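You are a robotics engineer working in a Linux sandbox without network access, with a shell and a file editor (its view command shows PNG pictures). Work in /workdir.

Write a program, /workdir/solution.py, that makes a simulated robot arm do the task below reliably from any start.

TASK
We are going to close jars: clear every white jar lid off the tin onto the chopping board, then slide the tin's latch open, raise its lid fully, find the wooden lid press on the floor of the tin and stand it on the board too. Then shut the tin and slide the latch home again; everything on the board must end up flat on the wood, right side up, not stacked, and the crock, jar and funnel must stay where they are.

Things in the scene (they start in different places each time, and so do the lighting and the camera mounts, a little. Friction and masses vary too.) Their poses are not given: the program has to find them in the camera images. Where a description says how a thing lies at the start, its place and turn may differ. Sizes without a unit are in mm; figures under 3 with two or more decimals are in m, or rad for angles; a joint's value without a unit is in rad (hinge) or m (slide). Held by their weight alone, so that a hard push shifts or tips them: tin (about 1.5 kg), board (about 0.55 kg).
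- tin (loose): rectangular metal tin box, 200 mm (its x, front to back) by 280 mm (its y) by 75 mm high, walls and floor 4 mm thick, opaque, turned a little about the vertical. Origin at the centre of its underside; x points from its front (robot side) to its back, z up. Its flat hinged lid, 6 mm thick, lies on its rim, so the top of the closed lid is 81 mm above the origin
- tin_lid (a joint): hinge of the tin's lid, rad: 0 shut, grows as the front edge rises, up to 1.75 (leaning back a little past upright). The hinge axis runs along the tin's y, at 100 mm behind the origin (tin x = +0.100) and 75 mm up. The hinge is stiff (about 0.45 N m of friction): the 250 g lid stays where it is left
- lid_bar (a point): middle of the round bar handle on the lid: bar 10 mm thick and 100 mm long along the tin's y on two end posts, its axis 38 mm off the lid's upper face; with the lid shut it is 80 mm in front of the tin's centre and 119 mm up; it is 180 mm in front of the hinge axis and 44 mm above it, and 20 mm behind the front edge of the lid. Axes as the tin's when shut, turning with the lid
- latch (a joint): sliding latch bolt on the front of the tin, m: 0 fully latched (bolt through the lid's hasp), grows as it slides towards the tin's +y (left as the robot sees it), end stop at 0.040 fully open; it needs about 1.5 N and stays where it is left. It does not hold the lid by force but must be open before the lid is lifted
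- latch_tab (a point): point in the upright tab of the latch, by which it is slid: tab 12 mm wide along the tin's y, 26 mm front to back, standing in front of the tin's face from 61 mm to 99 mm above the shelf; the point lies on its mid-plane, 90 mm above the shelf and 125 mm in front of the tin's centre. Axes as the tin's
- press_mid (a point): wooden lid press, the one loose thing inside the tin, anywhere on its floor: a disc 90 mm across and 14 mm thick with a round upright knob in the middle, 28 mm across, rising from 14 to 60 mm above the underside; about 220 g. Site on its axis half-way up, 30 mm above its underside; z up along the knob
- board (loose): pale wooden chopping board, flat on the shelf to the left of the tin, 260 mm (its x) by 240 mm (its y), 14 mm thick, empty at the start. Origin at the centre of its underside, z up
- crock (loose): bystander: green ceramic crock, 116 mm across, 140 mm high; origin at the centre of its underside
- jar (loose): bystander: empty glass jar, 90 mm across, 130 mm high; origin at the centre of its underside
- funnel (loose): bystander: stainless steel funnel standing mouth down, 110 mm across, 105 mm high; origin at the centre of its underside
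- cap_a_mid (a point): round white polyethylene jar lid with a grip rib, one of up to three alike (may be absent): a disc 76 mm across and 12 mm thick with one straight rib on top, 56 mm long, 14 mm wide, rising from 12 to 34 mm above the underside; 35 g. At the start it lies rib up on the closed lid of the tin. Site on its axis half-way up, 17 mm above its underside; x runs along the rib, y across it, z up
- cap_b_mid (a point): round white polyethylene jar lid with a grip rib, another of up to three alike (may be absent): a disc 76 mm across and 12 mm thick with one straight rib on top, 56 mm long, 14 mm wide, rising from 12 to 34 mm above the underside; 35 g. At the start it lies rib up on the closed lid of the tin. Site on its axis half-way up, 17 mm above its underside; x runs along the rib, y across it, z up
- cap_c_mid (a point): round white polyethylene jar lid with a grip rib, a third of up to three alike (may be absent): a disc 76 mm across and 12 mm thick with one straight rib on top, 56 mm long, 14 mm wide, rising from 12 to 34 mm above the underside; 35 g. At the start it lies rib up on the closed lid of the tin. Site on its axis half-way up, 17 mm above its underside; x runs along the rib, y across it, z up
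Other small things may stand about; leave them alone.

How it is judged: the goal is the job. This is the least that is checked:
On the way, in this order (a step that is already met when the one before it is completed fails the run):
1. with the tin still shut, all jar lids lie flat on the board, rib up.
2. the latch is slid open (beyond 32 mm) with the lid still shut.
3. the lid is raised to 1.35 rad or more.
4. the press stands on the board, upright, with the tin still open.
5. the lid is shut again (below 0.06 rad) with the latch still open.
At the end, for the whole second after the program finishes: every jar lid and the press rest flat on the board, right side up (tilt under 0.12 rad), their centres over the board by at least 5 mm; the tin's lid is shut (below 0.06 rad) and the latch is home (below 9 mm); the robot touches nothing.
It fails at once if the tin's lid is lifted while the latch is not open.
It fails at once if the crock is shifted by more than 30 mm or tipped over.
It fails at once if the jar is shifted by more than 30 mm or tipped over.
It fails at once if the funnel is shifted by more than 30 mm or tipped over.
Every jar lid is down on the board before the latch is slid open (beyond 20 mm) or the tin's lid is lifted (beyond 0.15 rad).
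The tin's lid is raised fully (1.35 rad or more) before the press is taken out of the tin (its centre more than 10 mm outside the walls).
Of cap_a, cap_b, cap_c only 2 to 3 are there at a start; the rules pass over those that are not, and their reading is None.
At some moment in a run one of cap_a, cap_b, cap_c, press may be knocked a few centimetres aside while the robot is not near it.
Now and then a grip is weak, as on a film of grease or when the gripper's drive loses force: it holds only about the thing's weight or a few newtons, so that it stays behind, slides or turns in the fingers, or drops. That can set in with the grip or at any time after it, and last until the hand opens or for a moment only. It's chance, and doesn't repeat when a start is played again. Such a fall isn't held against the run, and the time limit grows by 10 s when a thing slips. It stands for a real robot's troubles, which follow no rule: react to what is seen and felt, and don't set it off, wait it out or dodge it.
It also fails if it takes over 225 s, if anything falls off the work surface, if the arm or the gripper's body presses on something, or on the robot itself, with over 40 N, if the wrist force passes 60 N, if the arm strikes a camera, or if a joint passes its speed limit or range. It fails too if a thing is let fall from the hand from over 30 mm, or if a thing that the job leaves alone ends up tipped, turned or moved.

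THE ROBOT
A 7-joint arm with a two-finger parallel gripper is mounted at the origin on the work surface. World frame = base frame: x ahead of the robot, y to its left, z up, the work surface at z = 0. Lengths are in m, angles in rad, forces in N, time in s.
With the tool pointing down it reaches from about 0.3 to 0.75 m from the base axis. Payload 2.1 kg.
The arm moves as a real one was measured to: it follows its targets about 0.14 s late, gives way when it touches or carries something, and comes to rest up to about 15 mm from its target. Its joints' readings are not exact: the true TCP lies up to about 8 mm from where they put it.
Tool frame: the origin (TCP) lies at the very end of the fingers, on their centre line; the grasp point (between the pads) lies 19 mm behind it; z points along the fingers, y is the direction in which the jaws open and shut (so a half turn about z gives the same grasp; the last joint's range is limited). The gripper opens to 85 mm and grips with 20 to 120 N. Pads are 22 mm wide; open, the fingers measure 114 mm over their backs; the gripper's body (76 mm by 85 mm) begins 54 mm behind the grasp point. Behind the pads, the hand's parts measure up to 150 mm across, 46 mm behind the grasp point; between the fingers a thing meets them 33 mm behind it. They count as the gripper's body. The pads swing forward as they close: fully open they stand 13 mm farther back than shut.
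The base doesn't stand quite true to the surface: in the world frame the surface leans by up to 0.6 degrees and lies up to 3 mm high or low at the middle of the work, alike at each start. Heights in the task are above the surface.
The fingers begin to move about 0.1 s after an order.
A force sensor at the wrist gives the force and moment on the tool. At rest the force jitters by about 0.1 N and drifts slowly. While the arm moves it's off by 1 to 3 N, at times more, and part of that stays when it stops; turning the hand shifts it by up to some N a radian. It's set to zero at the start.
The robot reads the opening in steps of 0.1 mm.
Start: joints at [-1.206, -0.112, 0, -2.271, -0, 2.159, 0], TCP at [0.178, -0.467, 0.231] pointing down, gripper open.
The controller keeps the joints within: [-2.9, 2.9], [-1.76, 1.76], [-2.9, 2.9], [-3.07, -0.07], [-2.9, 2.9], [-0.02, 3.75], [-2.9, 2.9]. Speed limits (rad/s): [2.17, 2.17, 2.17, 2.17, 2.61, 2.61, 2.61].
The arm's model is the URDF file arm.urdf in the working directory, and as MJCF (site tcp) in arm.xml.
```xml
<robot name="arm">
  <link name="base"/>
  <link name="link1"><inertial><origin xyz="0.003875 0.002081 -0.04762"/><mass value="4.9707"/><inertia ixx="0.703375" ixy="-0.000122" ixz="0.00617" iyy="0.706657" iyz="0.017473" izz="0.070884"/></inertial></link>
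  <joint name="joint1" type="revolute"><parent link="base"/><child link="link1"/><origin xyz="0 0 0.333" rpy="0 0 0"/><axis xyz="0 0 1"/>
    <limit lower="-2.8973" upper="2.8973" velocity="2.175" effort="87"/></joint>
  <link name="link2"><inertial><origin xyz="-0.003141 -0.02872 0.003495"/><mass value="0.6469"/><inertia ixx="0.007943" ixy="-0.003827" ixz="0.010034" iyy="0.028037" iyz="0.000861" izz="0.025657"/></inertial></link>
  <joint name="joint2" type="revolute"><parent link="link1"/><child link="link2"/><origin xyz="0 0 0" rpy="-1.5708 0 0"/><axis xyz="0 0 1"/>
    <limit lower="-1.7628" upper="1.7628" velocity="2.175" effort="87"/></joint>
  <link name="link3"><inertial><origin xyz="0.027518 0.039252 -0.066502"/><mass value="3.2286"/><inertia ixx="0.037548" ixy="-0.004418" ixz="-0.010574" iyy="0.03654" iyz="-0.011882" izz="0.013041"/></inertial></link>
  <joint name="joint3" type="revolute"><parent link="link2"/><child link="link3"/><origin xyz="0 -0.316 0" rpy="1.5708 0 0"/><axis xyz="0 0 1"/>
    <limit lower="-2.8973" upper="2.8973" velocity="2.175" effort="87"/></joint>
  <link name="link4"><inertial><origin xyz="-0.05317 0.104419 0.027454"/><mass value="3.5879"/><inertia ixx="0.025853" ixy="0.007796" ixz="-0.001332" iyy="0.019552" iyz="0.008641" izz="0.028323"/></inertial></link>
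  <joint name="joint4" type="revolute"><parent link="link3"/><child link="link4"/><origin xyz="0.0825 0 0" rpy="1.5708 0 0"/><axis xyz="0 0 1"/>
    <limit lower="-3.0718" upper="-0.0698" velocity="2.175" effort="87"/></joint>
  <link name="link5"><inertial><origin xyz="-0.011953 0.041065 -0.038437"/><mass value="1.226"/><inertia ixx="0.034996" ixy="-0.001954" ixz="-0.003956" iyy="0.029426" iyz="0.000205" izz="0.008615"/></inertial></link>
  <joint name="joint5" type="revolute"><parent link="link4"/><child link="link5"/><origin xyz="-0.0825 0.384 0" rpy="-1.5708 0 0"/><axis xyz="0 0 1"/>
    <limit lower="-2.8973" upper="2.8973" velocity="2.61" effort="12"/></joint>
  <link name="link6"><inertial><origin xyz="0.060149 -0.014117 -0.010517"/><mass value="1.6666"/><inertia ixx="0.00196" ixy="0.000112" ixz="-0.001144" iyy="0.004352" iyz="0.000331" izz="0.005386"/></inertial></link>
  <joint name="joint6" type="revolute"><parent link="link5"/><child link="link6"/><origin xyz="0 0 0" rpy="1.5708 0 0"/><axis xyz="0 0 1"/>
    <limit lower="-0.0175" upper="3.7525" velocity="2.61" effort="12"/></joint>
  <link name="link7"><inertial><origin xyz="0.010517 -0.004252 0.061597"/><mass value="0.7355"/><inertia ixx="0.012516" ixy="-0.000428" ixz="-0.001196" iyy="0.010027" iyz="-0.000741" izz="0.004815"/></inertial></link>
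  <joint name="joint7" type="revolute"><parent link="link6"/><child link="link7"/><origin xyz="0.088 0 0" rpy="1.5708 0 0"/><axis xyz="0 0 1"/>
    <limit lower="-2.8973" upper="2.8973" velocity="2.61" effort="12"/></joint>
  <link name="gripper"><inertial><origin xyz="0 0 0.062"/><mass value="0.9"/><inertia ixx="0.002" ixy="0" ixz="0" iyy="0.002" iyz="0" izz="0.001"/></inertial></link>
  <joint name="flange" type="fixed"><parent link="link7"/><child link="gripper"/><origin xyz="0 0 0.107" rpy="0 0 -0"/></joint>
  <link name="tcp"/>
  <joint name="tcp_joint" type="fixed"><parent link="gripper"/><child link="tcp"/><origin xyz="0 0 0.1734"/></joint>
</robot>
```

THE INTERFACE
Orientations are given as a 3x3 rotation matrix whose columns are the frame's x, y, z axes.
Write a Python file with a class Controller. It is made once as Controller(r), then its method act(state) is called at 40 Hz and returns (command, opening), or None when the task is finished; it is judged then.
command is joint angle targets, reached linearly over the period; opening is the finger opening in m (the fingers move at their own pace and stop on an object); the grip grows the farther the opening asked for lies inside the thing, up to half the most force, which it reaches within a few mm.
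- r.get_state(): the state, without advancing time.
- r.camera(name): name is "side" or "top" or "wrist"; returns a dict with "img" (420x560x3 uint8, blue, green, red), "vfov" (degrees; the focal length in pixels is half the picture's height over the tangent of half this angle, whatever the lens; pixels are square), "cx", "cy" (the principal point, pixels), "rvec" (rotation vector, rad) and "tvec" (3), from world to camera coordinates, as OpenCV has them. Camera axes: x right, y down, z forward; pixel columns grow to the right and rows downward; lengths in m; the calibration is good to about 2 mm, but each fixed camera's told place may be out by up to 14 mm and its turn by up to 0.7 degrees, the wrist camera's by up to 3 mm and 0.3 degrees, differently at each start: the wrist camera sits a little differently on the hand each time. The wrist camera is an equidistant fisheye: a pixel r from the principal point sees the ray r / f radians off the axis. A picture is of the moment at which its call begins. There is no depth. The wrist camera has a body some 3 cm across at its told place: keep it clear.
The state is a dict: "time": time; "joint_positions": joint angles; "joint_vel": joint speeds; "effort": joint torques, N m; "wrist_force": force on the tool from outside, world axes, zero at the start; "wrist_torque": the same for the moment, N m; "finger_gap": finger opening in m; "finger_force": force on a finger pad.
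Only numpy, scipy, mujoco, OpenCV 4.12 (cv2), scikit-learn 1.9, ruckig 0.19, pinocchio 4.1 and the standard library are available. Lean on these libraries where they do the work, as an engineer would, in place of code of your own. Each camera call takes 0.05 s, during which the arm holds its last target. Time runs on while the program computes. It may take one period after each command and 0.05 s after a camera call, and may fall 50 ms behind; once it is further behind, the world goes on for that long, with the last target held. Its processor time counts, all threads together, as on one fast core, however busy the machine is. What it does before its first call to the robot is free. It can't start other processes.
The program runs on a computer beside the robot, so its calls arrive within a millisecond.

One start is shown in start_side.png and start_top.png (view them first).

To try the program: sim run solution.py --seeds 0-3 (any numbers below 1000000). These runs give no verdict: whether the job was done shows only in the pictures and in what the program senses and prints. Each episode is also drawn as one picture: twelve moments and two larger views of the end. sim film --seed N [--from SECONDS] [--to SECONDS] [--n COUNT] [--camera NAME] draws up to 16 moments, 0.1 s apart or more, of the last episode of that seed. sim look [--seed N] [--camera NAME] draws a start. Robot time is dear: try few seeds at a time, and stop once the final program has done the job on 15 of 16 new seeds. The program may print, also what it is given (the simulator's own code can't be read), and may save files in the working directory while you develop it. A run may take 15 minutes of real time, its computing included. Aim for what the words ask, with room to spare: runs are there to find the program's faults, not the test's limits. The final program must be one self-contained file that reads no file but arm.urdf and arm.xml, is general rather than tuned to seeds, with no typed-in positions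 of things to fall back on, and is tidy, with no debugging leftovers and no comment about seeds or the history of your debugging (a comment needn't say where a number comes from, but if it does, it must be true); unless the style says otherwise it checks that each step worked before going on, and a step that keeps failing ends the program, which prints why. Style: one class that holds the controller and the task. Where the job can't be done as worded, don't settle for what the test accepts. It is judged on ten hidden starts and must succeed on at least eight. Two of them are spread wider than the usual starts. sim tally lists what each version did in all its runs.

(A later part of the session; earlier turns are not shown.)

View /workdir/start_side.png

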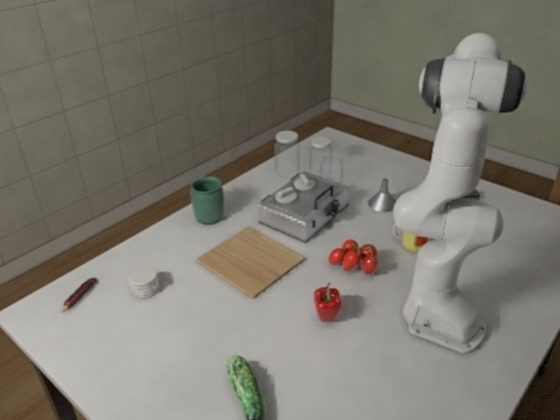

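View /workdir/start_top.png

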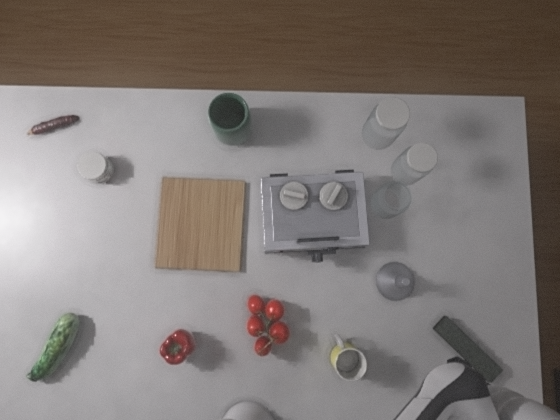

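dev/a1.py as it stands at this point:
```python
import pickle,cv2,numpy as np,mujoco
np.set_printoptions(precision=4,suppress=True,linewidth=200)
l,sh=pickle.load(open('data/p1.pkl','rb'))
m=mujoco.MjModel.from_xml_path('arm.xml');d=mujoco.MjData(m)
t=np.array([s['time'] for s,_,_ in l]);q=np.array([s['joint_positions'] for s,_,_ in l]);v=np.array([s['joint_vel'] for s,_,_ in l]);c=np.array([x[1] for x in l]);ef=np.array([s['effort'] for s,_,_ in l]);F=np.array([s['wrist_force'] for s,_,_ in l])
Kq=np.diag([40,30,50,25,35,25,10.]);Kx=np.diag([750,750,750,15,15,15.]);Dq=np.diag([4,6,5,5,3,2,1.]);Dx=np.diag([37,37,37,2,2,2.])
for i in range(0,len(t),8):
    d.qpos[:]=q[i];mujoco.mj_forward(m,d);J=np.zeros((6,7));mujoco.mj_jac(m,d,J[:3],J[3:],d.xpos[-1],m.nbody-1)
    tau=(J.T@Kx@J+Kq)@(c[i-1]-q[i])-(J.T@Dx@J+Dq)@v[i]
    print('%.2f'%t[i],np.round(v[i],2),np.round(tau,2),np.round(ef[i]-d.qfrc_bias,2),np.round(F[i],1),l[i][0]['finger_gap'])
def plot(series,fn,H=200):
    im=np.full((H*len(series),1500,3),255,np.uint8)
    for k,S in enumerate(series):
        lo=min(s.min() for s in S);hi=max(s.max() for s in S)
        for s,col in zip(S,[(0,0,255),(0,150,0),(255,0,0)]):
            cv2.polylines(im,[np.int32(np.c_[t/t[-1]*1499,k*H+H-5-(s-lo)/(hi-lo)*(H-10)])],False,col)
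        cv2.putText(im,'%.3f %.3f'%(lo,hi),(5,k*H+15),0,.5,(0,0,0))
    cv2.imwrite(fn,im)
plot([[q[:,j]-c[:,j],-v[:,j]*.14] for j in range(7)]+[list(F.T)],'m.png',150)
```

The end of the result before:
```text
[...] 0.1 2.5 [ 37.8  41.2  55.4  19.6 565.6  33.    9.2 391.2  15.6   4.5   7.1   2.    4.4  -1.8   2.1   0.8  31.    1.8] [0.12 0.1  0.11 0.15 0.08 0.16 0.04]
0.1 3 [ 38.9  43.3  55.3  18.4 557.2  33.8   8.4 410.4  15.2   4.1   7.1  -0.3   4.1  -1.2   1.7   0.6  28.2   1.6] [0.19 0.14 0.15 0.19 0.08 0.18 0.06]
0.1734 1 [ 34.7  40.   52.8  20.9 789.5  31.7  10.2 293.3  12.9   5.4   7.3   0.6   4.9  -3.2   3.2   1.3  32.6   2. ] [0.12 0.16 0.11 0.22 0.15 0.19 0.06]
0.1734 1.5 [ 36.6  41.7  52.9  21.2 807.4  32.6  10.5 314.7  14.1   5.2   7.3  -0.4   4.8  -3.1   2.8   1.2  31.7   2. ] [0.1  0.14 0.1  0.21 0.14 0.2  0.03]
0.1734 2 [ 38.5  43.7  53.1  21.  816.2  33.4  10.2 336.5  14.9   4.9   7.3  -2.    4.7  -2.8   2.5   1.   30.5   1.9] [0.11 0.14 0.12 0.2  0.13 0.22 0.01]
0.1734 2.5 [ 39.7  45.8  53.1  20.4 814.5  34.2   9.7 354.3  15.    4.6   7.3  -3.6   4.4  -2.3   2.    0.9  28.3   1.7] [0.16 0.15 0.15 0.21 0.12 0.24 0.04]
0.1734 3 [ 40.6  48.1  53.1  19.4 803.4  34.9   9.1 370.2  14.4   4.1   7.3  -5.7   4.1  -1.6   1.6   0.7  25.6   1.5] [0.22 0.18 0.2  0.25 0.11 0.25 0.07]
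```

```bash
cd /workdir; cat > dev/v.py <<'E'
import pickle,cv2,numpy as np
from scipy.optimize import least_squares
np.set_printoptions(precision=4,suppress=True,linewidth=200)
def proj(c,P):
    R=cv2.Rodrigues(np.array(c['rvec'],float))[0];X=P@R.T+c['tvec'];f=210/np.tan(np.radians(c['vfov'])/2)
    if c['name']=='wrist':
        r=np.hypot(X[...,0],X[...,1])+1e-12;k=f*np.arctan2(r,X[...,2])/r
    else:k=f/X[...,2]
    return X[...,:2]*k[...,None]+[c['cx'],c['cy']]
def Rz(a): return np.array([[np.cos(a),-np.sin(a),0],[np.sin(a),np.cos(a),0],[0,0,1]])
def rect(c,o,yaw,hx,hy,res):
    X,Y=np.meshgrid(np.arange(-hx,hx,res),np.arange(-hy,hy,res),indexing='ij')
    uv=proj(c,np.stack([X,Y,0*X],-1)@Rz(yaw).T+o).astype(np.float32)
    return cv2.remap(c['img'],uv[...,0],uv[...,1],cv2.INTER_CUBIC)
E
cat > dev/a3.py <<'E'
exec(open('dev/v.py').read())
l,sh=pickle.load(open('data/p1.pkl','rb'))
c=sh[3]
px=np.array([[147,100],[391,127],[144,262]])
P=np.array([[-.1,-.14,.081],[-.1,.14,.081],[.1,-.14,.081]])
r=least_squares(lambda x:(proj(c,P@Rz(x[3]).T+x[:3])-px).ravel(),[.55,0,0,0]);print(r.x,r.fun)
x=r.x
ims=[]
for k in (3,4,7,8):
    im=rect(sh[k],x[:3]+[0,0,.081],x[3],.16,.17,.0004)
    for v in np.arange(-.16,.17,.02):
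        cv2.line(im,(int((v+.17)/.0004),0),(int((v+.17)/.0004),12),(0,0,255));cv2.line(im,(0,int((v+.16)/.0004)),(12,int((v+.16)/.0004)),(0,0,255))
    for a in (-1,1):
        for b in (-1,1): cv2.drawMarker(im,(int((.17+.14*a)/.0004),int((.16+.1*b)/.0004)),(0,255,0))
    ims.append(im)
cv2.imwrite('m.png',np.vstack([np.hstack(ims[:2]),np.hstack(ims[2:])]))
cv2.imwrite('m2.png',np.vstack([cv2.resize(sh[k]['img'][y:y+130,x0:x0+200],None,fx=5,fy=5,interpolation=cv2.INTER_CUBIC) for k,y,x0 in ((5,140,160),(6,120,170))]))
E
python3 dev/a3.py
```

View /workdir/m.png

View /workdir/m2.png

```text
[ 0.5631 -0.0035  0.0027 -0.1089] [-0.768   0.563   0.5379  0.1987  0.3461 -0.9498]
```

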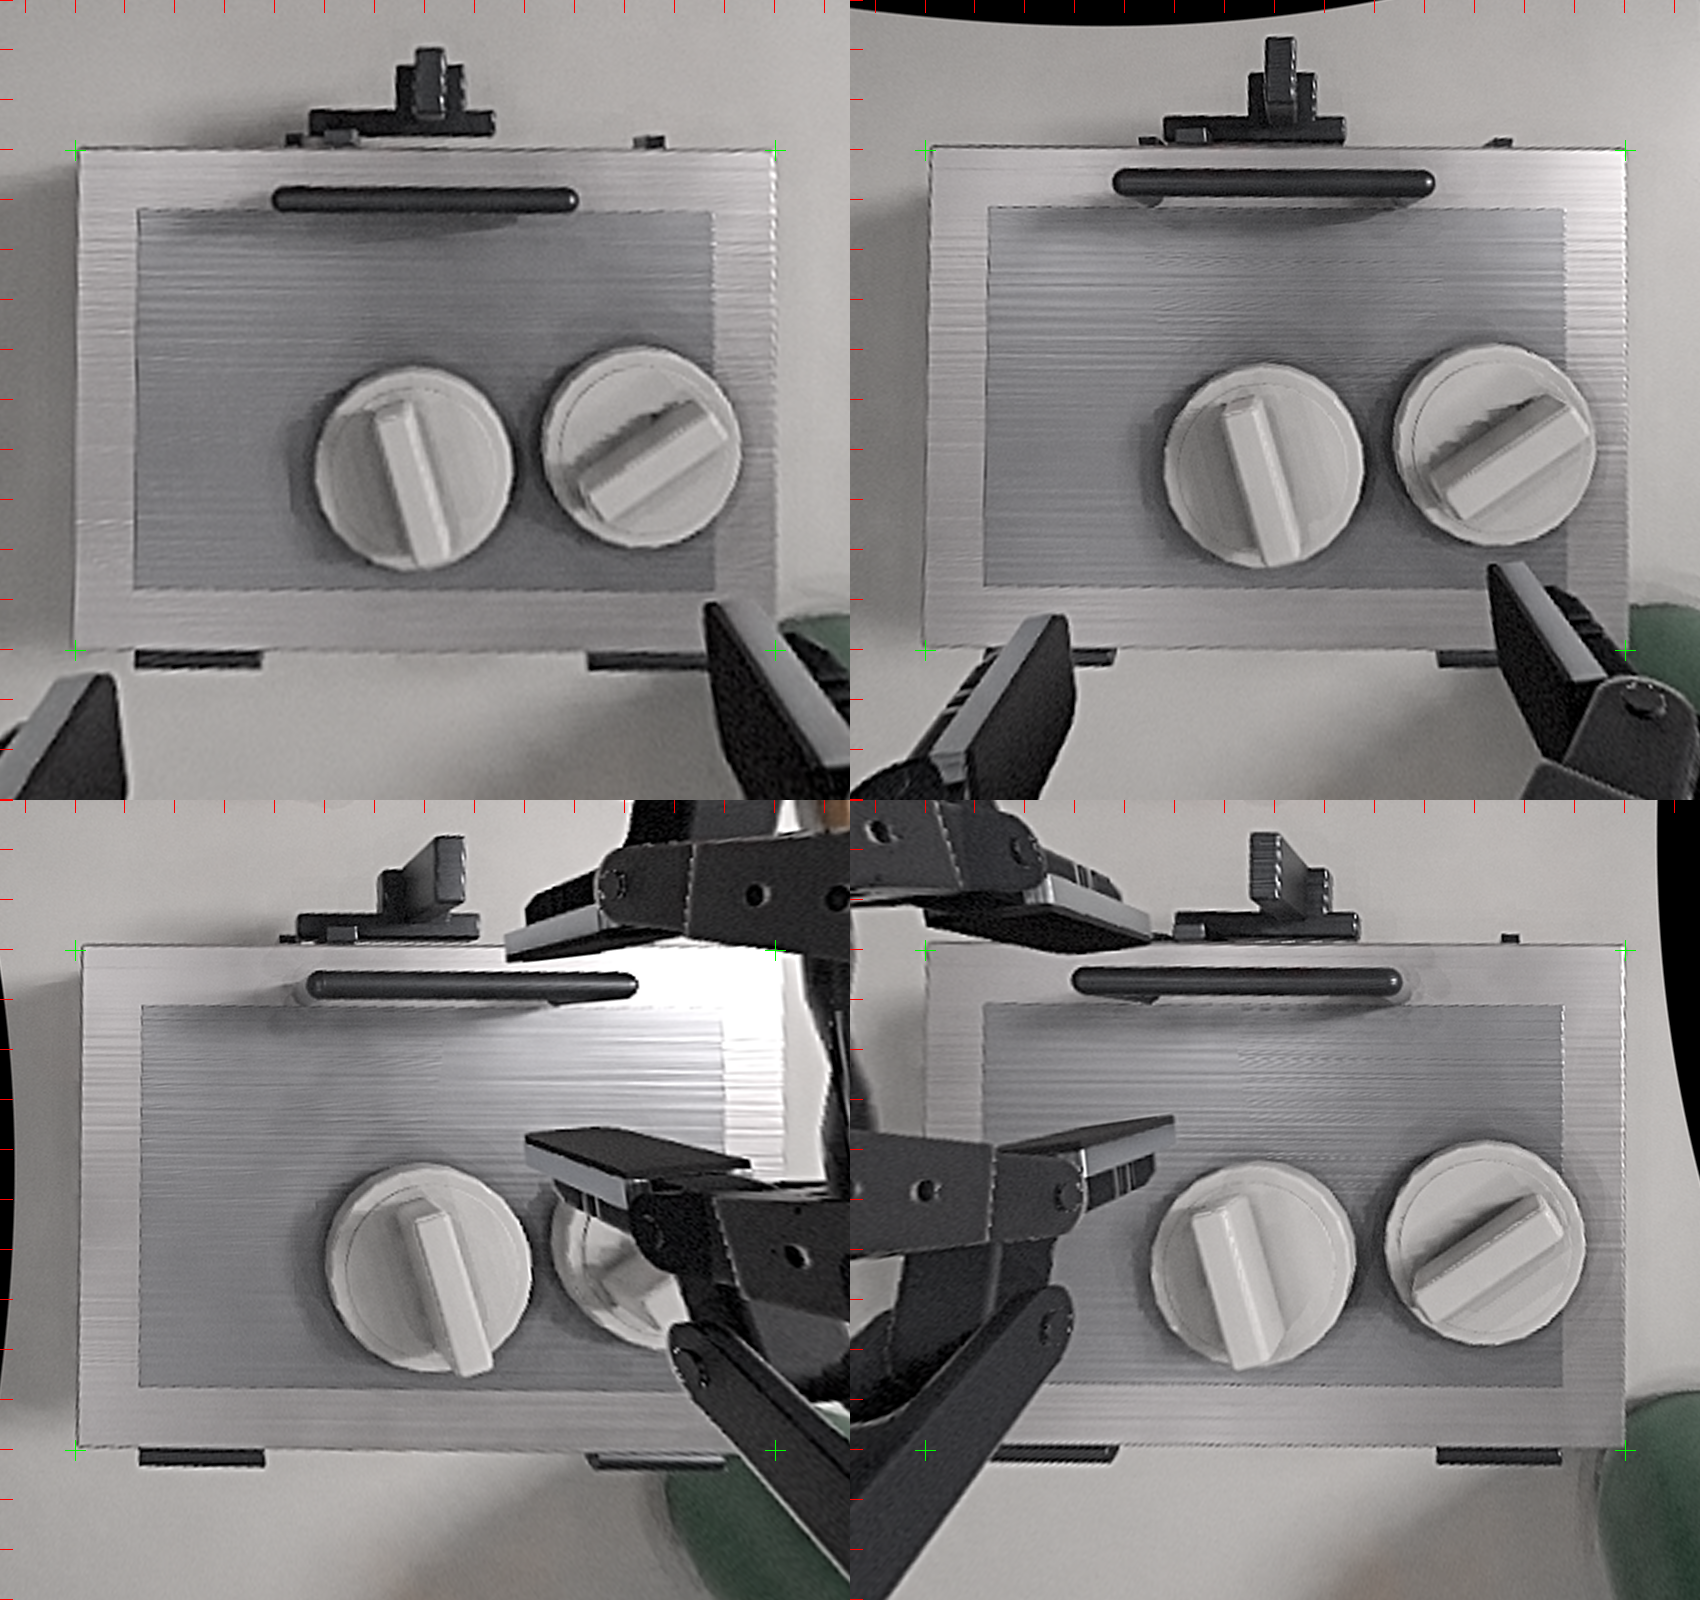

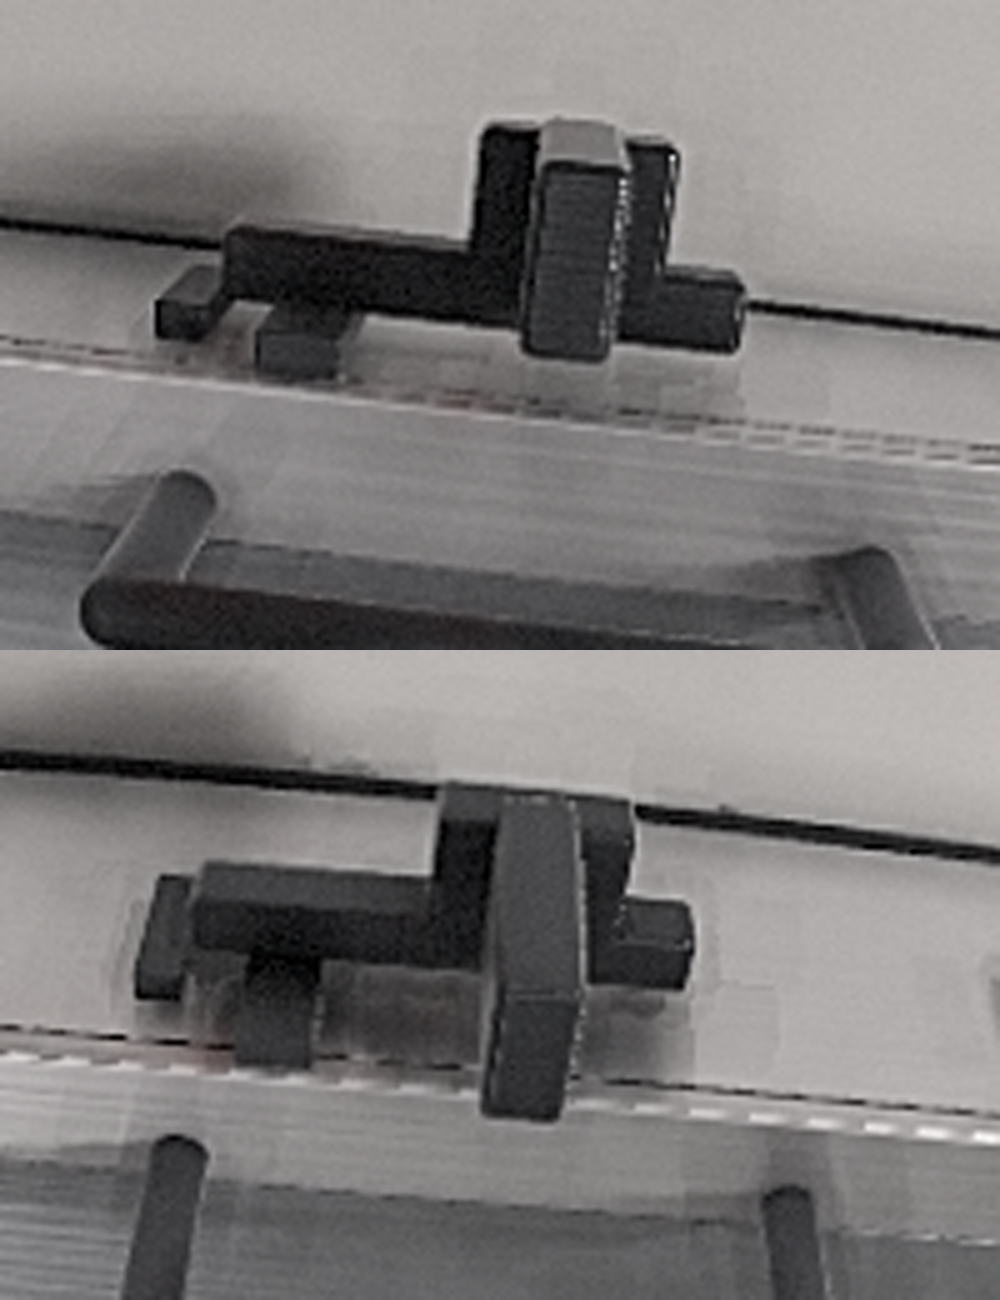

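```bash
cd /workdir; cat > dev/a4.py <<'E'
exec(open('dev/a1.py').read().split('Kq=')[0])
from scipy.signal import savgol_filter
a=savgol_filter(v,7,2,deriv=1,delta=.025,axis=0)
res=[]
for i in range(len(t)):
    d.qpos[:]=q[i];d.qvel[:]=v[i];d.qacc[:]=a[i];mujoco.mj_inverse(m,d);res.append(ef[i]-d.qfrc_inverse)
res=np.array(res)
for j in range(7):
    k=abs(v[:,j])>.025
    if k.sum()<5: print(j,'none');continue
    A=np.c_[np.sign(v[k,j]),v[k,j],np.ones(k.sum())];x=np.linalg.lstsq(A,res[k,j],rcond=None)[0];print(j,x,(A@x-res[k,j]).std(),res[k&(v[:,j]>0),j].mean(),res[k&(v[:,j]<0),j].mean())
E
python3 dev/a4.py 2>/dev/null
cat > dev/servo.py <<'E'
import numpy as np,mujoco
from scipy.spatial.transform import Rotation as Rot
np.set_printoptions(precision=1,suppress=True,linewidth=200)
exec(open('dev/p1.py').read())
np.set_printoptions(precision=1,suppress=True,linewidth=200)
C=Controller(None)
Kq=np.diag([40,30,50,25,35,25,10.]);Kx=np.diag([400,400,400,15,15,15.]);Dq=np.diag([4,6,5,5,3,2,1.]);Dx=np.diag([37,37,37,2,2,2.])
fr=np.array([.45,.9,.5,.9,.4,.35,.39]);bias=np.array([0,-1.,0,.4,0,0,0])
def gains(m,d):
    J=np.zeros((6,7));mujoco.mj_jacBody(m,d,J[:3],J[3:],m.nbody-1);return J.T@Kx@J+Kq,J.T@Dx@J+Dq
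def sim(kp,ki,ff,fe,e0,lead,scale=1):
    m=mujoco.MjModel.from_xml_path('arm.xml');d=mujoco.MjData(m);m.dof_frictionloss[:]=fr*scale;m.opt.timestep=.001;m.opt.noslip_iterations=5
    q=np.array([0,-.112,0,-2.271,0,2.159,0]);P=[([.58,0,.26],0),([.6,.08,.17],.8),([.6,.08,.098],.8),([.6,.08,.17],.8),([.5,.3,.17],0),([.5,.3,.031],0),([.5,.3,.2],0),([.44,0,.13],0),([.44,0,.08],0),([.44,.04,.08],0)]
    q=C.ik(np.array([.5,-.2,.3]),down(0),q);d.qpos[:]=q;mujoco.mj_forward(m,d)
    p0,y0=np.array([.5,-.2,.3]),0;Q=[q]*3;ends=[]
    for p,y in P:
        n=48
        for i in range(1,n+1):
            u=i/n;u=10*u**3-15*u**4+6*u**5;q=C.ik(p0+(p-p0)*u,down(y0+(y-y0)*u),q);Q.append(q)
        Q+=[q]*12;ends.append(len(Q)-1);p0,y0=np.array(p),y
    Q=np.array(Q+[q]*5);V=np.gradient(Q,.025,axis=0);A=np.gradient(V,.025,axis=0)
    I=np.zeros(7);hist=[Q[0]]*2;E=[]
    M=np.zeros((7,7))
    for i in range(len(Q)-4):
        e=Q[i]-d.qpos-np.random.randn(7)*5e-5;E.append(C.fk(d.qpos)[0]-C.fk(Q[i])[0])
        K,D=gains(m,d);mujoco.mj_fullM(m,d,M) if False else None
        k=i+lead;Ma=np.zeros(7);mujoco.mj_mulM(m,d,Ma,A[k])
        I+=ki*.025*e
        w=np.tanh(V[k]/.02)
        tau=Ma+D@V[k]+fr*(ff*w+fe*(1-abs(w))*np.tanh(e/e0))
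        hist.append(Q[k]+np.linalg.solve(K,tau)+kp*e+I)
        for s in range(25):
            c=hist[-3]+(hist[-2]-hist[-3])*(s+1)/25
            K,D=gains(m,d);d.qfrc_applied[:]=K@(c-d.qpos)-D@d.qvel+d.qfrc_bias-bias;mujoco.mj_step(m,d)
    E=np.linalg.norm(E,axis=1)*1e3
    print(kp,ki,ff,fe,e0,lead,scale,'max %.1f rms %.1f'%(E[60:].max(),np.sqrt((E[60:]**2).mean())),E[ends])
for a in [(0,3,0,0,.003,2),(0,3,.8,0,.003,2),(1,4,.8,0,.003,2),(1,4,.8,.6,.003,2),(2,6,.8,.6,.003,2),(1,4,.8,.6,.003,2,.6),(1,4,.8,.6,.003,2,1.5),(1.5,4,.8,.5,.003,2,.6),(1.5,4,.8,.5,.003,2,1.5)]: sim(*a)
E
python3 dev/servo.py
```

```text
0 [ 0.3589 -0.5149  0.3589] 0.2870291736386677 0.5018601705607598 nan
1 [ 1.2005  0.4155 -1.1504] 0.25725800599443294 0.13431682459442026 -2.4706924809355533
2 none
3 [ 1.0656 -0.2155  0.2867] 0.17970464819073864 1.294921356686738 -0.6787321858575721
4 none
5 [ 0.3551 -0.0544  0.014 ] 0.05775706296594781 0.3513731234051636 -0.3255727229363644
6 [ 0.3948 -0.0569  0.0065] 0.01649465239076149 0.34543688937474076 -0.3546338166393167
0 3 0 0 0.003 2 1 max 6.9 rms 2.6 [1.8 0.4 0.3 1.3 1.7 0.4 1.2 0.9 1.1 0.2]
0 3 0.8 0 0.003 2 1 max 4.3 rms 1.5 [1.2 0.8 0.7 0.5 2.7 0.3 0.3 0.4 0.3 1.6]
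1 4 0.8 0 0.003 2 1 max 2.3 rms 0.9 [0.5 0.9 0.7 0.4 1.1 0.4 0.1 0.4 0.5 1.4]
1 4 0.8 0.6 0.003 2 1 max 1.7 rms 0.7 [0.5 0.6 0.5 0.3 0.6 0.4 0.2 0.4 0.4 0.8]
2 6 0.8 0.6 0.003 2 1 max 1.6 rms 0.8 [0.4 0.4 0.2 0.4 0.4 0.3 0.3 0.7 0.4 0.1]
1 4 0.8 0.6 0.003 2 0.6 max 1.2 rms 0.5 [0.3 0.3 0.4 0.3 0.4 0.3 0.1 0.2 0.3 0.6]
1 4 0.8 0.6 0.003 2 1.5 max 3.8 rms 1.5 [1.1 1.1 0.5 0.3 1.4 0.4 0.4 0.5 0.7 1.6]
1.5 4 0.8 0.5 0.003 2 0.6 max 1.3 rms 0.5 [0.3 0.3 0.3 0.4 0.5 0.2 0.2 0.3 0.1 0.4]
1.5 4 0.8 0.5 0.003 2 1.5 max 3.7 rms 1.4 [0.6 1.2 0.8 0.4 1.4 0.3 0.5 0.6 0.3 1.1]
```

```bash
cd /workdir; cat > solution.py <<'E'
"""Clear the jar lids off the tin, take the lid press out of it, and shut and latch it again.

The task is a generator that yields one command per control period. A pose of the hand is
(x, y, z, heading, tilt, spin): the fingers point down, swung towards `heading` by `tilt` and
turned about their own axis by `spin`; with no spin the jaws close across the heading.
The top camera says roughly where things are; all that is touched is measured by the wrist camera.
"""
from types import SimpleNamespace

import cv2
import mujoco
import numpy as np
from scipy.interpolate import CubicSpline
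from scipy.ndimage import gaussian_filter1d
from scipy.optimize import least_squares
from scipy.spatial.transform import Rotation

PERIOD = 0.025
UP = np.array([0.0, 0.0, 1.0])

# The arm, as a spring and damper on each joint and on the flange, with dry friction in the joints.
JOINT_STIFFNESS = np.diag([40.0, 30, 50, 25, 35, 25, 10])
JOINT_DAMPING = np.diag([4.0, 6, 5, 5, 3, 2, 1])
FLANGE_STIFFNESS = np.diag([400.0, 400, 400, 15, 15, 15])
FLANGE_DAMPING = np.diag([37.0, 37, 37, 2, 2, 2])
JOINT_FRICTION = np.array([0.45, 1.1, 0.5, 1.0, 0.35, 0.35, 0.39])
JOINT_SPEED = np.array([1.2, 1.2, 1.2, 1.2, 1.6, 1.6, 1.9])
LIMIT_MARGIN = 0.05
OPEN = 0.085

# The things, in their own frames.
TIN_HALF = np.array([0.100, 0.140])
PANEL_HALF = np.array([0.076, 0.116])
LID_TOP = 0.081
HINGE = np.array([0.100, 0.0, 0.075])
BAR = np.array([-0.080, 0.0, 0.119])
BOARD_HALF = np.array([0.130, 0.120])
BOARD_TOP = 0.014
CAP = SimpleNamespace(name="jar lid", radius=0.038, disc=0.012, height=0.034, width=0.014)
PRESS = SimpleNamespace(name="press", radius=0.045, disc=0.014, height=0.060, width=0.028)


class Controller:
    def __init__(self, robot):
        cv2.setNumThreads(1)
        self.robot = robot
        self.model = mujoco.MjModel.from_xml_path("arm.xml")
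        self.data = mujoco.MjData(self.model)
        self.state = None
        self.opening = OPEN
        self.trim = np.zeros(7)
        self.task = self.run()

    def act(self, state):
        self.state = state
        return next(self.task, None)

    # ------------------------------------------------------------------ geometry

    @staticmethod
    def turn(axis, angle):
        return cv2.Rodrigues(np.eye(3)["xyz".index(axis)] * float(angle))[0]

    def place(self, frame, points):
        """World coordinates of points given in a level frame (x, y, z, yaw)."""
        return frame[:3] + np.asarray(points) @ self.turn("z", frame[3]).T

    def local(self, frame, points):
        return (np.asarray(points) - frame[:3]) @ self.turn("z", frame[3])

    def over(self, frame, point, tilt=0.0, spin=0.0):
        """Hand pose at a point of a level frame, heading along the frame's x."""
        return np.r_[self.place(frame, point), frame[3], tilt, spin]

    # ------------------------------------------------------------------ motion

    def forward(self, joints):
        self.data.qpos[:] = joints
        mujoco.mj_kinematics(self.model, self.data)
        mujoco.mj_comPos(self.model, self.data)
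        return self.data.site_xpos[0].copy(), self.data.site_xmat[0].reshape(3, 3).copy()

    def tip(self):
        return self.forward(self.state["joint_positions"])[0]

    def inverse(self, pose, joints):
        """Joint angles for a pose, near the given ones and with the elbow up."""
        wanted = (self.turn("z", pose[3]) @ self.turn("y", -pose[4])
                  @ self.turn("z", pose[5]) @ np.diag([1.0, -1, -1]))
        low, high = self.model.jnt_range.T
        jacobian = np.zeros((7, 7))
        jacobian[6, 2] = 0.05
        for _ in range(40):
            position, axes = self.forward(joints)
            mujoco.mj_jacSite(self.model, self.data, jacobian[:3], jacobian[3:6], 0)
            twist = cv2.Rodrigues(wanted @ axes.T)[0].ravel()
            error = np.r_[pose[:3] - position, twist, -0.05 * joints[2]]
            step = np.linalg.solve(jacobian.T @ jacobian + 1e-5 * np.eye(7), jacobian.T @ error)
            size = np.abs(step).max()
            joints = np.clip(joints + step * min(1.0, 0.2 / (size + 1e-12)),
                             low + LIMIT_MARGIN, high - LIMIT_MARGIN)
            if size < 1e-4:
                break
        if np.linalg.norm(error[:3]) > 0.003 or np.linalg.norm(twist) > 0.02:
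            raise RuntimeError(f"the pose {np.round(pose, 3)} is out of reach")
        return joints

    def servo(self, now, ahead, speed, acceleration):
        """Command that keeps the soft arm on its reference: feedforward plus PI feedback."""
        joints = np.asarray(self.state["joint_positions"])
        self.forward(joints)
        jacobian = np.zeros((6, 7))
        mujoco.mj_jacBody(self.model, self.data, jacobian[:3], jacobian[3:], self.model.nbody - 1)
        stiffness = JOINT_STIFFNESS + jacobian.T @ FLANGE_STIFFNESS @ jacobian
        damping = JOINT_DAMPING + jacobian.T @ FLANGE_DAMPING @ jacobian
        inertial = np.zeros(7)
        mujoco.mj_forward(self.model, self.data)
        mujoco.mj_mulM(self.model, self.data, inertial, acceleration)
        error = now - joints
        moving = np.tanh(speed / 0.02)
        friction = JOINT_FRICTION * (0.8 * moving + 0.5 * (1 - abs(moving)) * np.tanh(error / 0.003))
        self.trim = np.clip(self.trim + self.trim_rate * PERIOD * error, -0.05, 0.05)
        torque = inertial + damping @ speed + friction
        command = ahead + np.linalg.solve(stiffness, torque) + error + self.trim
        low, high = self.model.jnt_range.T
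        return np.clip(command, low + 0.02, high - 0.02), self.opening

    def wait(self, seconds):
        for _ in range(round(seconds / PERIOD)):
            yield self.servo(self.joints, self.joints, np.zeros(7), np.zeros(7))

    def follow(self, path, speed, stop=None):
        """Run through path(0..1) at about a mean speed; True if stop() ended the move early."""
        knots = np.linspace(0, 1, 17)
        poses = np.array([path(s) for s in knots])
        route = [self.joints]
        for pose in poses[1:]:
            route.append(self.inverse(pose, route[-1]))
        spline = CubicSpline(knots, route)
        length = np.linalg.norm(np.diff(poses[:, :3], axis=0), axis=1).sum()
        seconds = max(0.4, length / speed, np.sqrt(5.8 * length / 1.2),
                      1.9 * (np.abs(spline(knots, 1)) / JOINT_SPEED).max())
        count = int(np.ceil(seconds / PERIOD))
        u = np.clip(np.arange(count + 4) / count, 0, 1)
        progress = 10 * u**3 - 15 * u**4 + 6 * u**5
        joints = spline(progress)
        speeds = np.gradient(joints, PERIOD, axis=0)
        accelerations = np.gradient(speeds, PERIOD, axis=0)
        for i in range(count + 1):
            self.pose, self.joints = path(progress[i]), joints[i]
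            if stop is not None and stop():
                return True
            yield self.servo(joints[i], joints[i + 2], speeds[i + 2], accelerations[i + 2])
        return False

    def move(self, pose, speed=0.3, stop=None):
        start, end = self.pose, np.asarray(pose, float)
        return (yield from self.follow(lambda s: start + s * (end - start), speed, stop))

    # ------------------------------------------------------------------ images

    def photo(self, name):
        """A calibrated view, with a channel for brightness and one for the colour of wood."""
        shot = self.robot.camera(name)
        axes = cv2.Rodrigues(np.asarray(shot["rvec"], float))[0]
        blue, green, red = cv2.split(np.log(shot["img"].astype(np.float32) + 12))
        view = SimpleNamespace(
            axes=axes, eye=-axes.T @ np.asarray(shot["tvec"], float), fisheye=name == "wrist",
            focal=len(blue) / 2 / np.tan(np.radians(shot["vfov"]) / 2),
            centre=np.array([shot["cx"], shot["cy"]]), light=(2 * blue + green) / 3,
            wood=red - blue, last_row=len(blue) - 3)
        if view.fisheye:
            tip, hand = self.forward(self.state["joint_positions"])
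            swing = 0.013 * (self.state["finger_gap"] / OPEN) ** 3
            view.last_row = self.project(view, tip - hand @ [0.011, 0, swing])[1] - 5
        return view

    @staticmethod
    def project(view, points):
        ray = (points - view.eye) @ view.axes.T
        if view.fisheye:
            off_axis = np.hypot(ray[..., 0], ray[..., 1]) + 1e-9
            scale = np.arctan2(off_axis, ray[..., 2]) / off_axis
        else:
            scale = 1 / ray[..., 2]
        return view.centre + view.focal * scale[..., None] * ray[..., :2]

    @staticmethod
    def visible(view, pixels):
        """Which pixels lie in the picture and clear of the fingers."""
        return ((pixels >= 2) & (pixels <= [view.light.shape[1] - 3, view.last_row])).all(-1)

    @staticmethod
    def sample(image, pixels):
        flat = pixels.reshape(len(pixels), -1, 2).astype(np.float32)
        values = cv2.remap(image, flat, None, cv2.INTER_LINEAR, borderMode=cv2.BORDER_REPLICATE)
        return values.reshape(pixels.shape[:-1])

    # An outline is an array of rows (point, normal, tangent); normals point to the brighter side.

    @staticmethod
    def line(start, end, normal):
        start, end = np.asarray(start, float), np.asarray(end, float)
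        length = np.linalg.norm(end - start)
        count = max(2, round(length / 0.004))
        shares = (np.arange(count) + 0.5) / count
        return np.array([[start + s * (end - start), normal, (end - start) / length] for s in shares])

    def rectangle(self, centre, half, sign):
        """Level rectangle that is darker (sign 1) or brighter (sign -1) than its surroundings."""
        corners = centre + np.array([[1, 1, 0], [-1, 1, 0], [-1, -1, 0], [1, -1, 0]]) * [*half, 0]
        normals = sign * np.array([[0, 1, 0], [-1, 0, 0], [0, -1, 0], [1, 0, 0]])
        return np.vstack([self.line(corners[i], corners[(i + 1) % 4], normals[i]) for i in range(4)])

    @staticmethod
    def disc(kind, towards_eye):
        """Silhouette of a bright disc: its lower edge on the near side, its upper on the far side."""
        angles = np.linspace(0, 2 * np.pi, 72, endpoint=False)
        outward = np.c_[np.cos(angles), np.sin(angles), 0 * angles]
        near = outward @ towards_eye > kind.radius
        points = kind.radius * outward + np.where(near, 0.001, kind.disc - 0.001)[:, None] * UP
        return np.stack([points, -outward, np.cross(UP, outward)], 1)

    def placed(self, frame, outline):
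        outline = outline @ self.turn("z", frame[3]).T
        outline[:, 0] += frame[:3]
        return outline

    def search(self, view, image, outline, centre, reach, step, yaws=(0.0,), contrast=0.03):
        """Slide and turn an outline over a level plane; frames of the best places, with scores."""
        level = centre[2] + np.median(outline[:, 0, 2])
        span = int(np.ceil(reach / step))
        half = int(1.2 * np.hypot(*outline[:, 0, :2].T).max() / step) + 8
        ticks = step * np.arange(-span - half, span + half + 1)
        grid = np.stack(np.meshgrid(centre[0] + ticks, centre[1] + ticks, [level], indexing="ij"), -1)
        pixels = self.project(view, grid[:, :, 0])
        blur = max(0.7, 0.8 * step * view.focal / (view.eye[2] - level))
        plan = self.sample(cv2.GaussianBlur(image, (0, 0), blur), pixels)
        slope = np.dstack(np.gradient(plan))
        slope *= (self.visible(view, pixels) / (np.linalg.norm(slope, axis=2) + contrast))[..., None]
        scores = []
        for yaw in yaws:
            points, normals, _ = self.placed(np.r_[centre, yaw], outline).transpose(1, 0, 2)
            rays = points - view.eye
            cast = view.eye + rays * ((level - view.eye[2]) / rays[:, 2:])
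            cells = np.clip(np.rint((cast - centre)[:, :2] / step).astype(int), -half, half) + half
            kernel = np.zeros((2 * half + 1, 2 * half + 1, 2), np.float32)
            np.add.at(kernel, tuple(cells.T), normals[:, :2] / len(outline))
            scores.append(cv2.matchTemplate(slope.astype(np.float32), kernel, cv2.TM_CCORR))
        best, which = np.max(scores, 0), np.argmax(scores, 0)
        peaks = np.argwhere(best == cv2.dilate(best, np.ones((15, 15))))
        peaks = sorted(map(tuple, peaks), key=lambda cell: -best[cell])[:8]
        return [(np.r_[centre[:2] + step * (np.array(cell) - span), centre[2], yaws[which[cell]]],
                 best[cell]) for cell in peaks]

    def slopes(self, view, image, outline, offsets):
        """Pixels of an outline, its normals in the image, and the slope at offsets along them."""
        points, normals, tangents = outline.transpose(1, 0, 2)
        pixels = self.project(view, points)
        along = self.project(view, points + 1e-4 * tangents) - pixels
        along /= np.linalg.norm(along, axis=1, keepdims=True) + 1e-12
        across = along[:, ::-1] * [1, -1]
        across *= np.sign((across * (self.project(view, points + 1e-4 * normals) - pixels)).sum(1))[:, None]
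        spots = (pixels[:, None, None] + offsets[:, None, None] * across[:, None, None]
                 + np.arange(-2, 3)[:, None] * along[:, None, None])
        profile = self.sample(image, spots).mean(2)
        spacing = offsets[1] - offsets[0]
        return pixels, across, gaussian_filter1d(profile, 1 / spacing, order=1, mode="nearest") / spacing

    def fit(self, view, image, outline, frame, spread, either_way=False):
        """Pull an outline onto the image's edges; its frame and the share of it that was found."""
        guess = frame
        for reach in (6, 4, 2.5):
            offsets = np.arange(-reach, reach + 0.1, 0.25)
            pixels, across, slope = self.slopes(view, image, self.placed(frame, outline), offsets)
            slope = np.where(np.reshape(either_way, (-1, 1)), np.abs(slope), slope)
            edges = pixels + offsets[slope.argmax(1)][:, None] * across
            seen = self.visible(view, pixels)
            weight = np.clip(slope.max(1) / 0.03, 0, 1) * seen

            def misses(trial):
                return ((self.project(view, self.place(trial, outline[:, 0])) - edges) * across).sum(1)

            frame = least_squares(lambda trial: np.r_[weight * misses(trial), (trial - guess) / spread],
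                                  frame, loss="cauchy", f_scale=reach / 4, x_scale=spread, max_nfev=12).x
        found = (np.abs(misses(frame)) < 1.2) & (weight > 0.4)
        return frame, found.sum() / max(seen.sum(), 0.6 * len(seen))

    # ------------------------------------------------------------------ finding things

    def lid_marks(self):
        """The lid's dark panel and bar."""
        return np.vstack([self.rectangle(LID_TOP * UP, PANEL_HALF, 1),
                          self.rectangle(BAR, (0.005, 0.052), 1)])

    def tin_marks(self):
        """All that is dark on the shut tin, seen from above: lid marks, hinges and latch."""
        return np.vstack([self.lid_marks(),
                          self.rectangle([0.103, 0.09, 0.078], (0.004, 0.025), 1),
                          self.rectangle([0.103, -0.09, 0.078], (0.004, 0.025), 1),
                          self.rectangle([-0.122, 0.0, 0.070], (0.015, 0.014), 1)])

    def rough_tin(self, view):
        return self.search(view, view.light, self.tin_marks(), np.array([0.55, 0.0, 0.0]), 0.4, 0.004,
                           np.arange(-0.6, 0.61, 0.04))[0]

    def rough_board(self, view):
        outline = self.rectangle(BOARD_TOP * UP, BOARD_HALF, -1)
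        return self.search(view, view.wood, outline, np.array([0.5, 0.2, 0.0]), 0.4, 0.005,
                           np.arange(-0.76, 0.77, 0.04))[0]

    def measure_tin(self, view, guess):
        marks = self.lid_marks()
        frame, _ = self.search(view, view.light, self.tin_marks(), guess[:3], 0.04, 0.003,
                               guess[3] + np.arange(-0.08, 0.09, 0.02))[0]
        outline = np.vstack([marks, self.rectangle(LID_TOP * UP, TIN_HALF, 1)])
        return self.fit(view, view.light, outline, frame, np.array([0.01, 0.01, 0.01, 0.05]),
                        np.arange(len(outline)) >= len(marks))

    def measure_board(self, view, guess):
        outline = self.rectangle(BOARD_TOP * UP, BOARD_HALF, -1)
        frame, _ = self.search(view, view.wood, outline, guess[:3], 0.04, 0.004,
                               guess[3] + np.arange(-0.08, 0.09, 0.02))[0]
        return self.fit(view, view.wood, outline, frame, np.array([0.01, 0.01, 0.01, 0.05]))

    def discs(self, view, image, kind, centre, reach):
        """Frames of the discs of a kind that lie about level with `centre` and within reach of it."""
        found = []
        for frame, score in self.search(view, image, self.disc(kind, view.eye - centre), centre, reach, 0.002):
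            if score < 0.25:
                break
            frame, share = self.fit(view, image, self.disc(kind, view.eye - frame[:3]), frame,
                                    np.array([0.01, 0.01, 0.01, 0.01]))
            found.append((frame, score, share))
        return found

    def rib(self, view, frame):
        """Direction of a jar lid's rib, and how clearly it shows."""
        angles = np.radians(np.arange(-90, 90, 2.0))
        across, along = np.meshgrid(np.linspace(-0.014, 0.014, 29), np.linspace(-0.02, 0.02, 21), indexing="ij")
        patch = np.stack([along, across, np.full_like(along, CAP.height - 0.004)], -1)
        points = np.array([self.place(np.r_[frame[:3], angle], patch) for angle in angles])
        values = self.sample(cv2.GaussianBlur(view.light, (0, 0), 0.8), self.project(view, points))
        stripes = np.abs(np.median(np.diff(values, axis=1), axis=2)).sum(1)
        stripes = gaussian_filter1d(stripes, 1.5, mode="wrap")
        return angles[stripes.argmax()], stripes.max(), stripes.max() / np.median(stripes)
E
cat > dev/off.py <<'E'
import pickle,cv2,numpy as np,time,sys
sys.path.insert(0,'.')
from solution import *
np.set_printoptions(precision=4,suppress=True,linewidth=200)
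class Fake:
    def camera(s,n): return s.c
Controller.run=getattr(Controller,'run',lambda s:None)
R=Fake();C=Controller(R)
def view(c):
    R.c=c;C.state=c['st'];v=C.photo(c['name']);v.img=c['img'].copy();return v
def draw(v,outline,col=(0,0,255),k=1):
    for p in C.project(v,outline[:,0]): cv2.circle(v.img,(int(p[0]*16),int(p[1]*16)),8,col,-1,cv2.LINE_AA,4)
def sheet(ims,n=3,fn='m.png'):
    ims=list(ims);ims+=[0*ims[0]]*(-len(ims)%n)
    cv2.imwrite(fn,np.vstack([np.hstack(ims[i:i+n]) for i in range(0,len(ims),n)]))
E
cat > dev/t1.py <<'E'
exec(open('dev/off.py').read())
l,sh=pickle.load(open('data/p1.pkl','rb'))
ims=[]
for i in range(7,19):
    c=dict(sh[0]);c['img']=cv2.imread(f'pics/look_{i}.png');v=view(c);t=time.time()
    a=C.rough_tin(v);b=C.rough_board(v);print(a,b,time.time()-t)
    if i==7:tin,board=a[0],b[0]
for k in (3,4,7,8):
    v=view(sh[k]);t=time.time();f,s=C.measure_tin(v,tin);print(k,f,s,v.last_row,time.time()-t)
    draw(v,C.placed(f,C.tin_marks()))
    for d,sc,share in C.discs(v,v.light,CAP,f[:3]+LID_TOP*UP,.16):
        r=C.rib(v,d);print('   ',d,sc,share,r);d[3]=r[0];draw(v,C.placed(d,np.vstack([C.disc(CAP,v.eye-d[:3]),C.rectangle(UP*.034,(.028,.007),1)])),(0,255,0))
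    print(time.time()-t);ims.append(v.img)
v=view(sh[9]);print(C.measure_board(v,board))
sheet(ims,2)
E
python3 dev/t1.py
```

```text
(array([ 0.562, -0.004,  0.   , -0.12 ]), np.float32(0.6329972)) (array([0.505, 0.37 , 0.   , 0.04 ]), np.float32(0.73981494)) 0.3426988124847412
(array([0.426, 0.3  , 0.   , 0.   ]), np.float32(0.3748706)) (array([0.48, 0.32, 0.  , 0.  ]), np.float32(0.73620045)) 0.3355841636657715
(array([ 0.602, -0.096,  0.   , -0.16 ]), np.float32(0.42271757)) (array([ 0.555,  0.25 ,  0.   , -0.08 ]), np.float32(0.723323)) 0.32738280296325684
(array([ 0.554, -0.196,  0.   ,  0.   ]), np.float32(0.49129465)) (array([ 0.495,  0.16 ,  0.   , -0.08 ]), np.float32(0.72015166)) 0.3254218101501465
(array([ 0.546, -0.168,  0.   , -0.12 ]), np.float32(0.47431952)) (array([ 0.47,  0.17,  0.  , -0.08]), np.float32(0.70626813)) 0.3356897830963135
(array([ 0.59, -0.12,  0.  , -0.08]), np.float32(0.569414)) (array([ 0.48 ,  0.205,  0.   , -0.08 ]), np.float32(0.72382677)) 0.33721923828125
(array([ 0.542, -0.188,  0.   , -0.04 ]), np.float32(0.5665189)) (array([ 0.505,  0.165,  0.   , -0.04 ]), np.float32(0.69449854)) 0.3408317565917969
(array([ 0.582, -0.072,  0.   , -0.12 ]), np.float32(0.64215565)) (array([0.505, 0.27 , 0.   , 0.   ]), np.float32(0.74900603)) 0.33918237686157227
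(array([ 0.614, -0.084,  0.   ,  0.   ]), np.float32(0.51664025)) (array([ 0.59 ,  0.235,  0.   , -0.04 ]), np.float32(0.70337087)) 0.3394632339477539
(array([ 0.538, -0.164,  0.   ,  0.08 ]), np.float32(0.42561853)) (array([0.46, 0.21, 0.  , 0.08]), np.float32(0.73235446)) 0.34565019607543945
(array([ 0.598, -0.092,  0.   , -0.12 ]), np.float32(0.5167955)) (array([0.52 , 0.245, 0.   , 0.   ]), np.float32(0.70874846)) 0.3402900695800781
(array([ 0.418,  0.164,  0.   , -0.08 ]), np.float32(0.36173916)) (array([ 0.465,  0.18 ,  0.   , -0.08 ]), np.float32(0.72932196)) 0.3386228084564209
3 [ 0.5617 -0.0034  0.0027 -0.1053] 0.7829457364341085 259.158688837314 0.05819988250732422
    [ 0.587  -0.0104  0.0837  0.    ] 0.8665786 1.0 (np.float64(0.17453292519943295), np.float32(1.3061187), np.float32(13.776197))
    [ 0.5891  0.0793  0.0815 -0.    ] 0.8655162 0.9861111111111112 (np.float64(-1.0821041362364843), np.float32(0.8910594), np.float32(6.5317707))
    [ 0.4101 -0.027   0.0911  0.    ] 0.36440232 0.4166666666666667 (np.float64(1.5009831567151235), np.float32(0.045871034), np.float32(1.5304149))
    [ 0.4149 -0.0594  0.0807 -0.    ] 0.32408145 0.2916666666666667 (np.float64(-1.4660765716752369), np.float32(0.022689277), np.float32(1.3148214))
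    [ 0.5192 -0.0577  0.1033  0.    ] 0.31034908 0.3333333333333333 (np.float64(1.4660765716752369), np.float32(0.2986417), np.float32(3.8176618))
    [ 0.4903 -0.0902  0.0911 -0.    ] 0.2765881 0.3888888888888889 (np.float64(1.4660765716752369), np.float32(0.3608543), np.float32(2.6020136))
    [0.5272 0.0208 0.097  0.    ] 0.2740196 0.3194444444444444 (np.float64(1.4311699866353502), np.float32(0.17225246), np.float32(2.2040627))
    [ 0.5201 -0.0393  0.1027 -0.    ] 0.25107586 0.3194444444444444 (np.float64(1.4660765716752369), np.float32(0.23941319), np.float32(2.5623386))
0.21419072151184082
4 [ 0.5616 -0.0031  0.0022 -0.1119] 0.5710227272727273 259.1570808498383 0.049002647399902344
    [ 0.5855 -0.0099  0.0845  0.    ] 0.7891223 0.9682539682539683 (np.float64(0.17453292519943295), np.float32(1.2721008), np.float32(12.087191))
    [ 0.5872  0.0793  0.0836 -0.    ] 0.7452787 0.9365079365079365 (np.float64(-1.0821041362364843), np.float32(0.92626745), np.float32(6.9363675))
    [ 0.524  -0.0601  0.0831 -0.    ] 0.35256276 0.3194444444444444 (np.float64(1.4660765716752369), np.float32(0.58102185), np.float32(5.1730533))
    [ 0.4913 -0.0906  0.0829 -0.    ] 0.3513578 0.3333333333333333 (np.float64(1.4660765716752369), np.float32(0.43385386), np.float32(3.4528782))
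    [ 0.5148  0.1575  0.0767 -0.    ] 0.34193563 0.3194444444444444 (np.float64(-0.03490658503988659), np.float32(0.11050622), np.float32(4.9544134))
    [ 0.537   0.1643  0.0568 -0.    ] 0.3358418 0.2916666666666667 (np.float64(0.8377580409572782), np.float32(0.020350873), np.float32(1.3303182))
    [0.5146 0.1071 0.0873 0.    ] 0.25918162 0.25 (np.float64(1.4660765716752369), np.float32(0.33662403), np.float32(2.115948))
0.19085478782653809
7 [ 0.5618 -0.0007  0.0051 -0.1163] 0.7108843537414966 248.21611727619904 0.053529977798461914
    [ 0.5849 -0.0085  0.0863 -0.    ] 0.655445 0.9322033898305084 (np.float64(0.17453292519943295), np.float32(1.0010703), np.float32(8.285162))
    [ 0.4092 -0.0547  0.0773  0.    ] 0.3134146 0.2916666666666667 (np.float64(1.3962634015954636), np.float32(0.688627), np.float32(3.5916162))
    [ 0.6616 -0.0408  0.0845  0.    ] 0.29932475 0.3888888888888889 (np.float64(-1.1868238913561442), np.float32(0.17599076), np.float32(1.4477087))
    [ 0.4346 -0.055   0.0949  0.    ] 0.29479286 0.3194444444444444 (np.float64(-1.53588974175501), np.float32(0.06088751), np.float32(1.634887))
    [ 0.6849 -0.066   0.0955  0.    ] 0.28197908 0.27419354838709675 (np.float64(-0.6283185307179586), np.float32(0.22194658), np.float32(1.6868211))
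    [ 0.5258 -0.0659  0.0887 -0.    ] 0.27090892 0.2916666666666667 (np.float64(1.4660765716752369), np.float32(0.32022974), np.float32(3.6374))
0.1877288818359375
8 [ 0.5601 -0.0048  0.0051 -0.1096] 0.7278911564625851 248.187769720596 0.05032706260681152
    [0.586  0.0781 0.0837 0.    ] 0.80494267 0.9861111111111112 (np.float64(-1.0821041362364843), np.float32(1.3810827), np.float32(16.167757))
    [ 0.5845 -0.0114  0.0839  0.    ] 0.52191716 0.9777777777777777 (np.float64(0.17453292519943295), np.float32(0.9767508), np.float32(13.353988))
    [ 0.5318  0.0165  0.0857 -0.    ] 0.27927062 0.2916666666666667 (np.float64(1.4311699866353502), np.float32(0.6445553), np.float32(3.8116007))
    [0.6535 0.0282 0.0814 0.    ] 0.27612415 0.4027777777777778 (np.float64(1.4660765716752369), np.float32(0.32024124), np.float32(2.670724))
    [ 0.4056 -0.0308  0.0764  0.    ] 0.26802588 0.4166666666666667 (np.float64(0.9075712110370514), np.float32(0.7005229), np.float32(2.0933347))
    [0.6622 0.0125 0.084  0.    ] 0.26645702 0.3611111111111111 (np.float64(-0.9075712110370514), np.float32(0.14620206), np.float32(1.3654368))
    [ 0.6208  0.0801  0.0916 -0.    ] 0.25206158 0.2638888888888889 (np.float64(1.4660765716752369), np.float32(0.5426988), np.float32(6.5090594))
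    [ 0.4973 -0.0057  0.0856  0.    ] 0.25080293 0.4489795918367347 (np.float64(1.4311699866353502), np.float32(1.1178119), np.float32(5.608638))
0.2041950225830078
(array([0.4975, 0.3768, 0.0019, 0.0392]), np.float64(0.9939759036144579))
```

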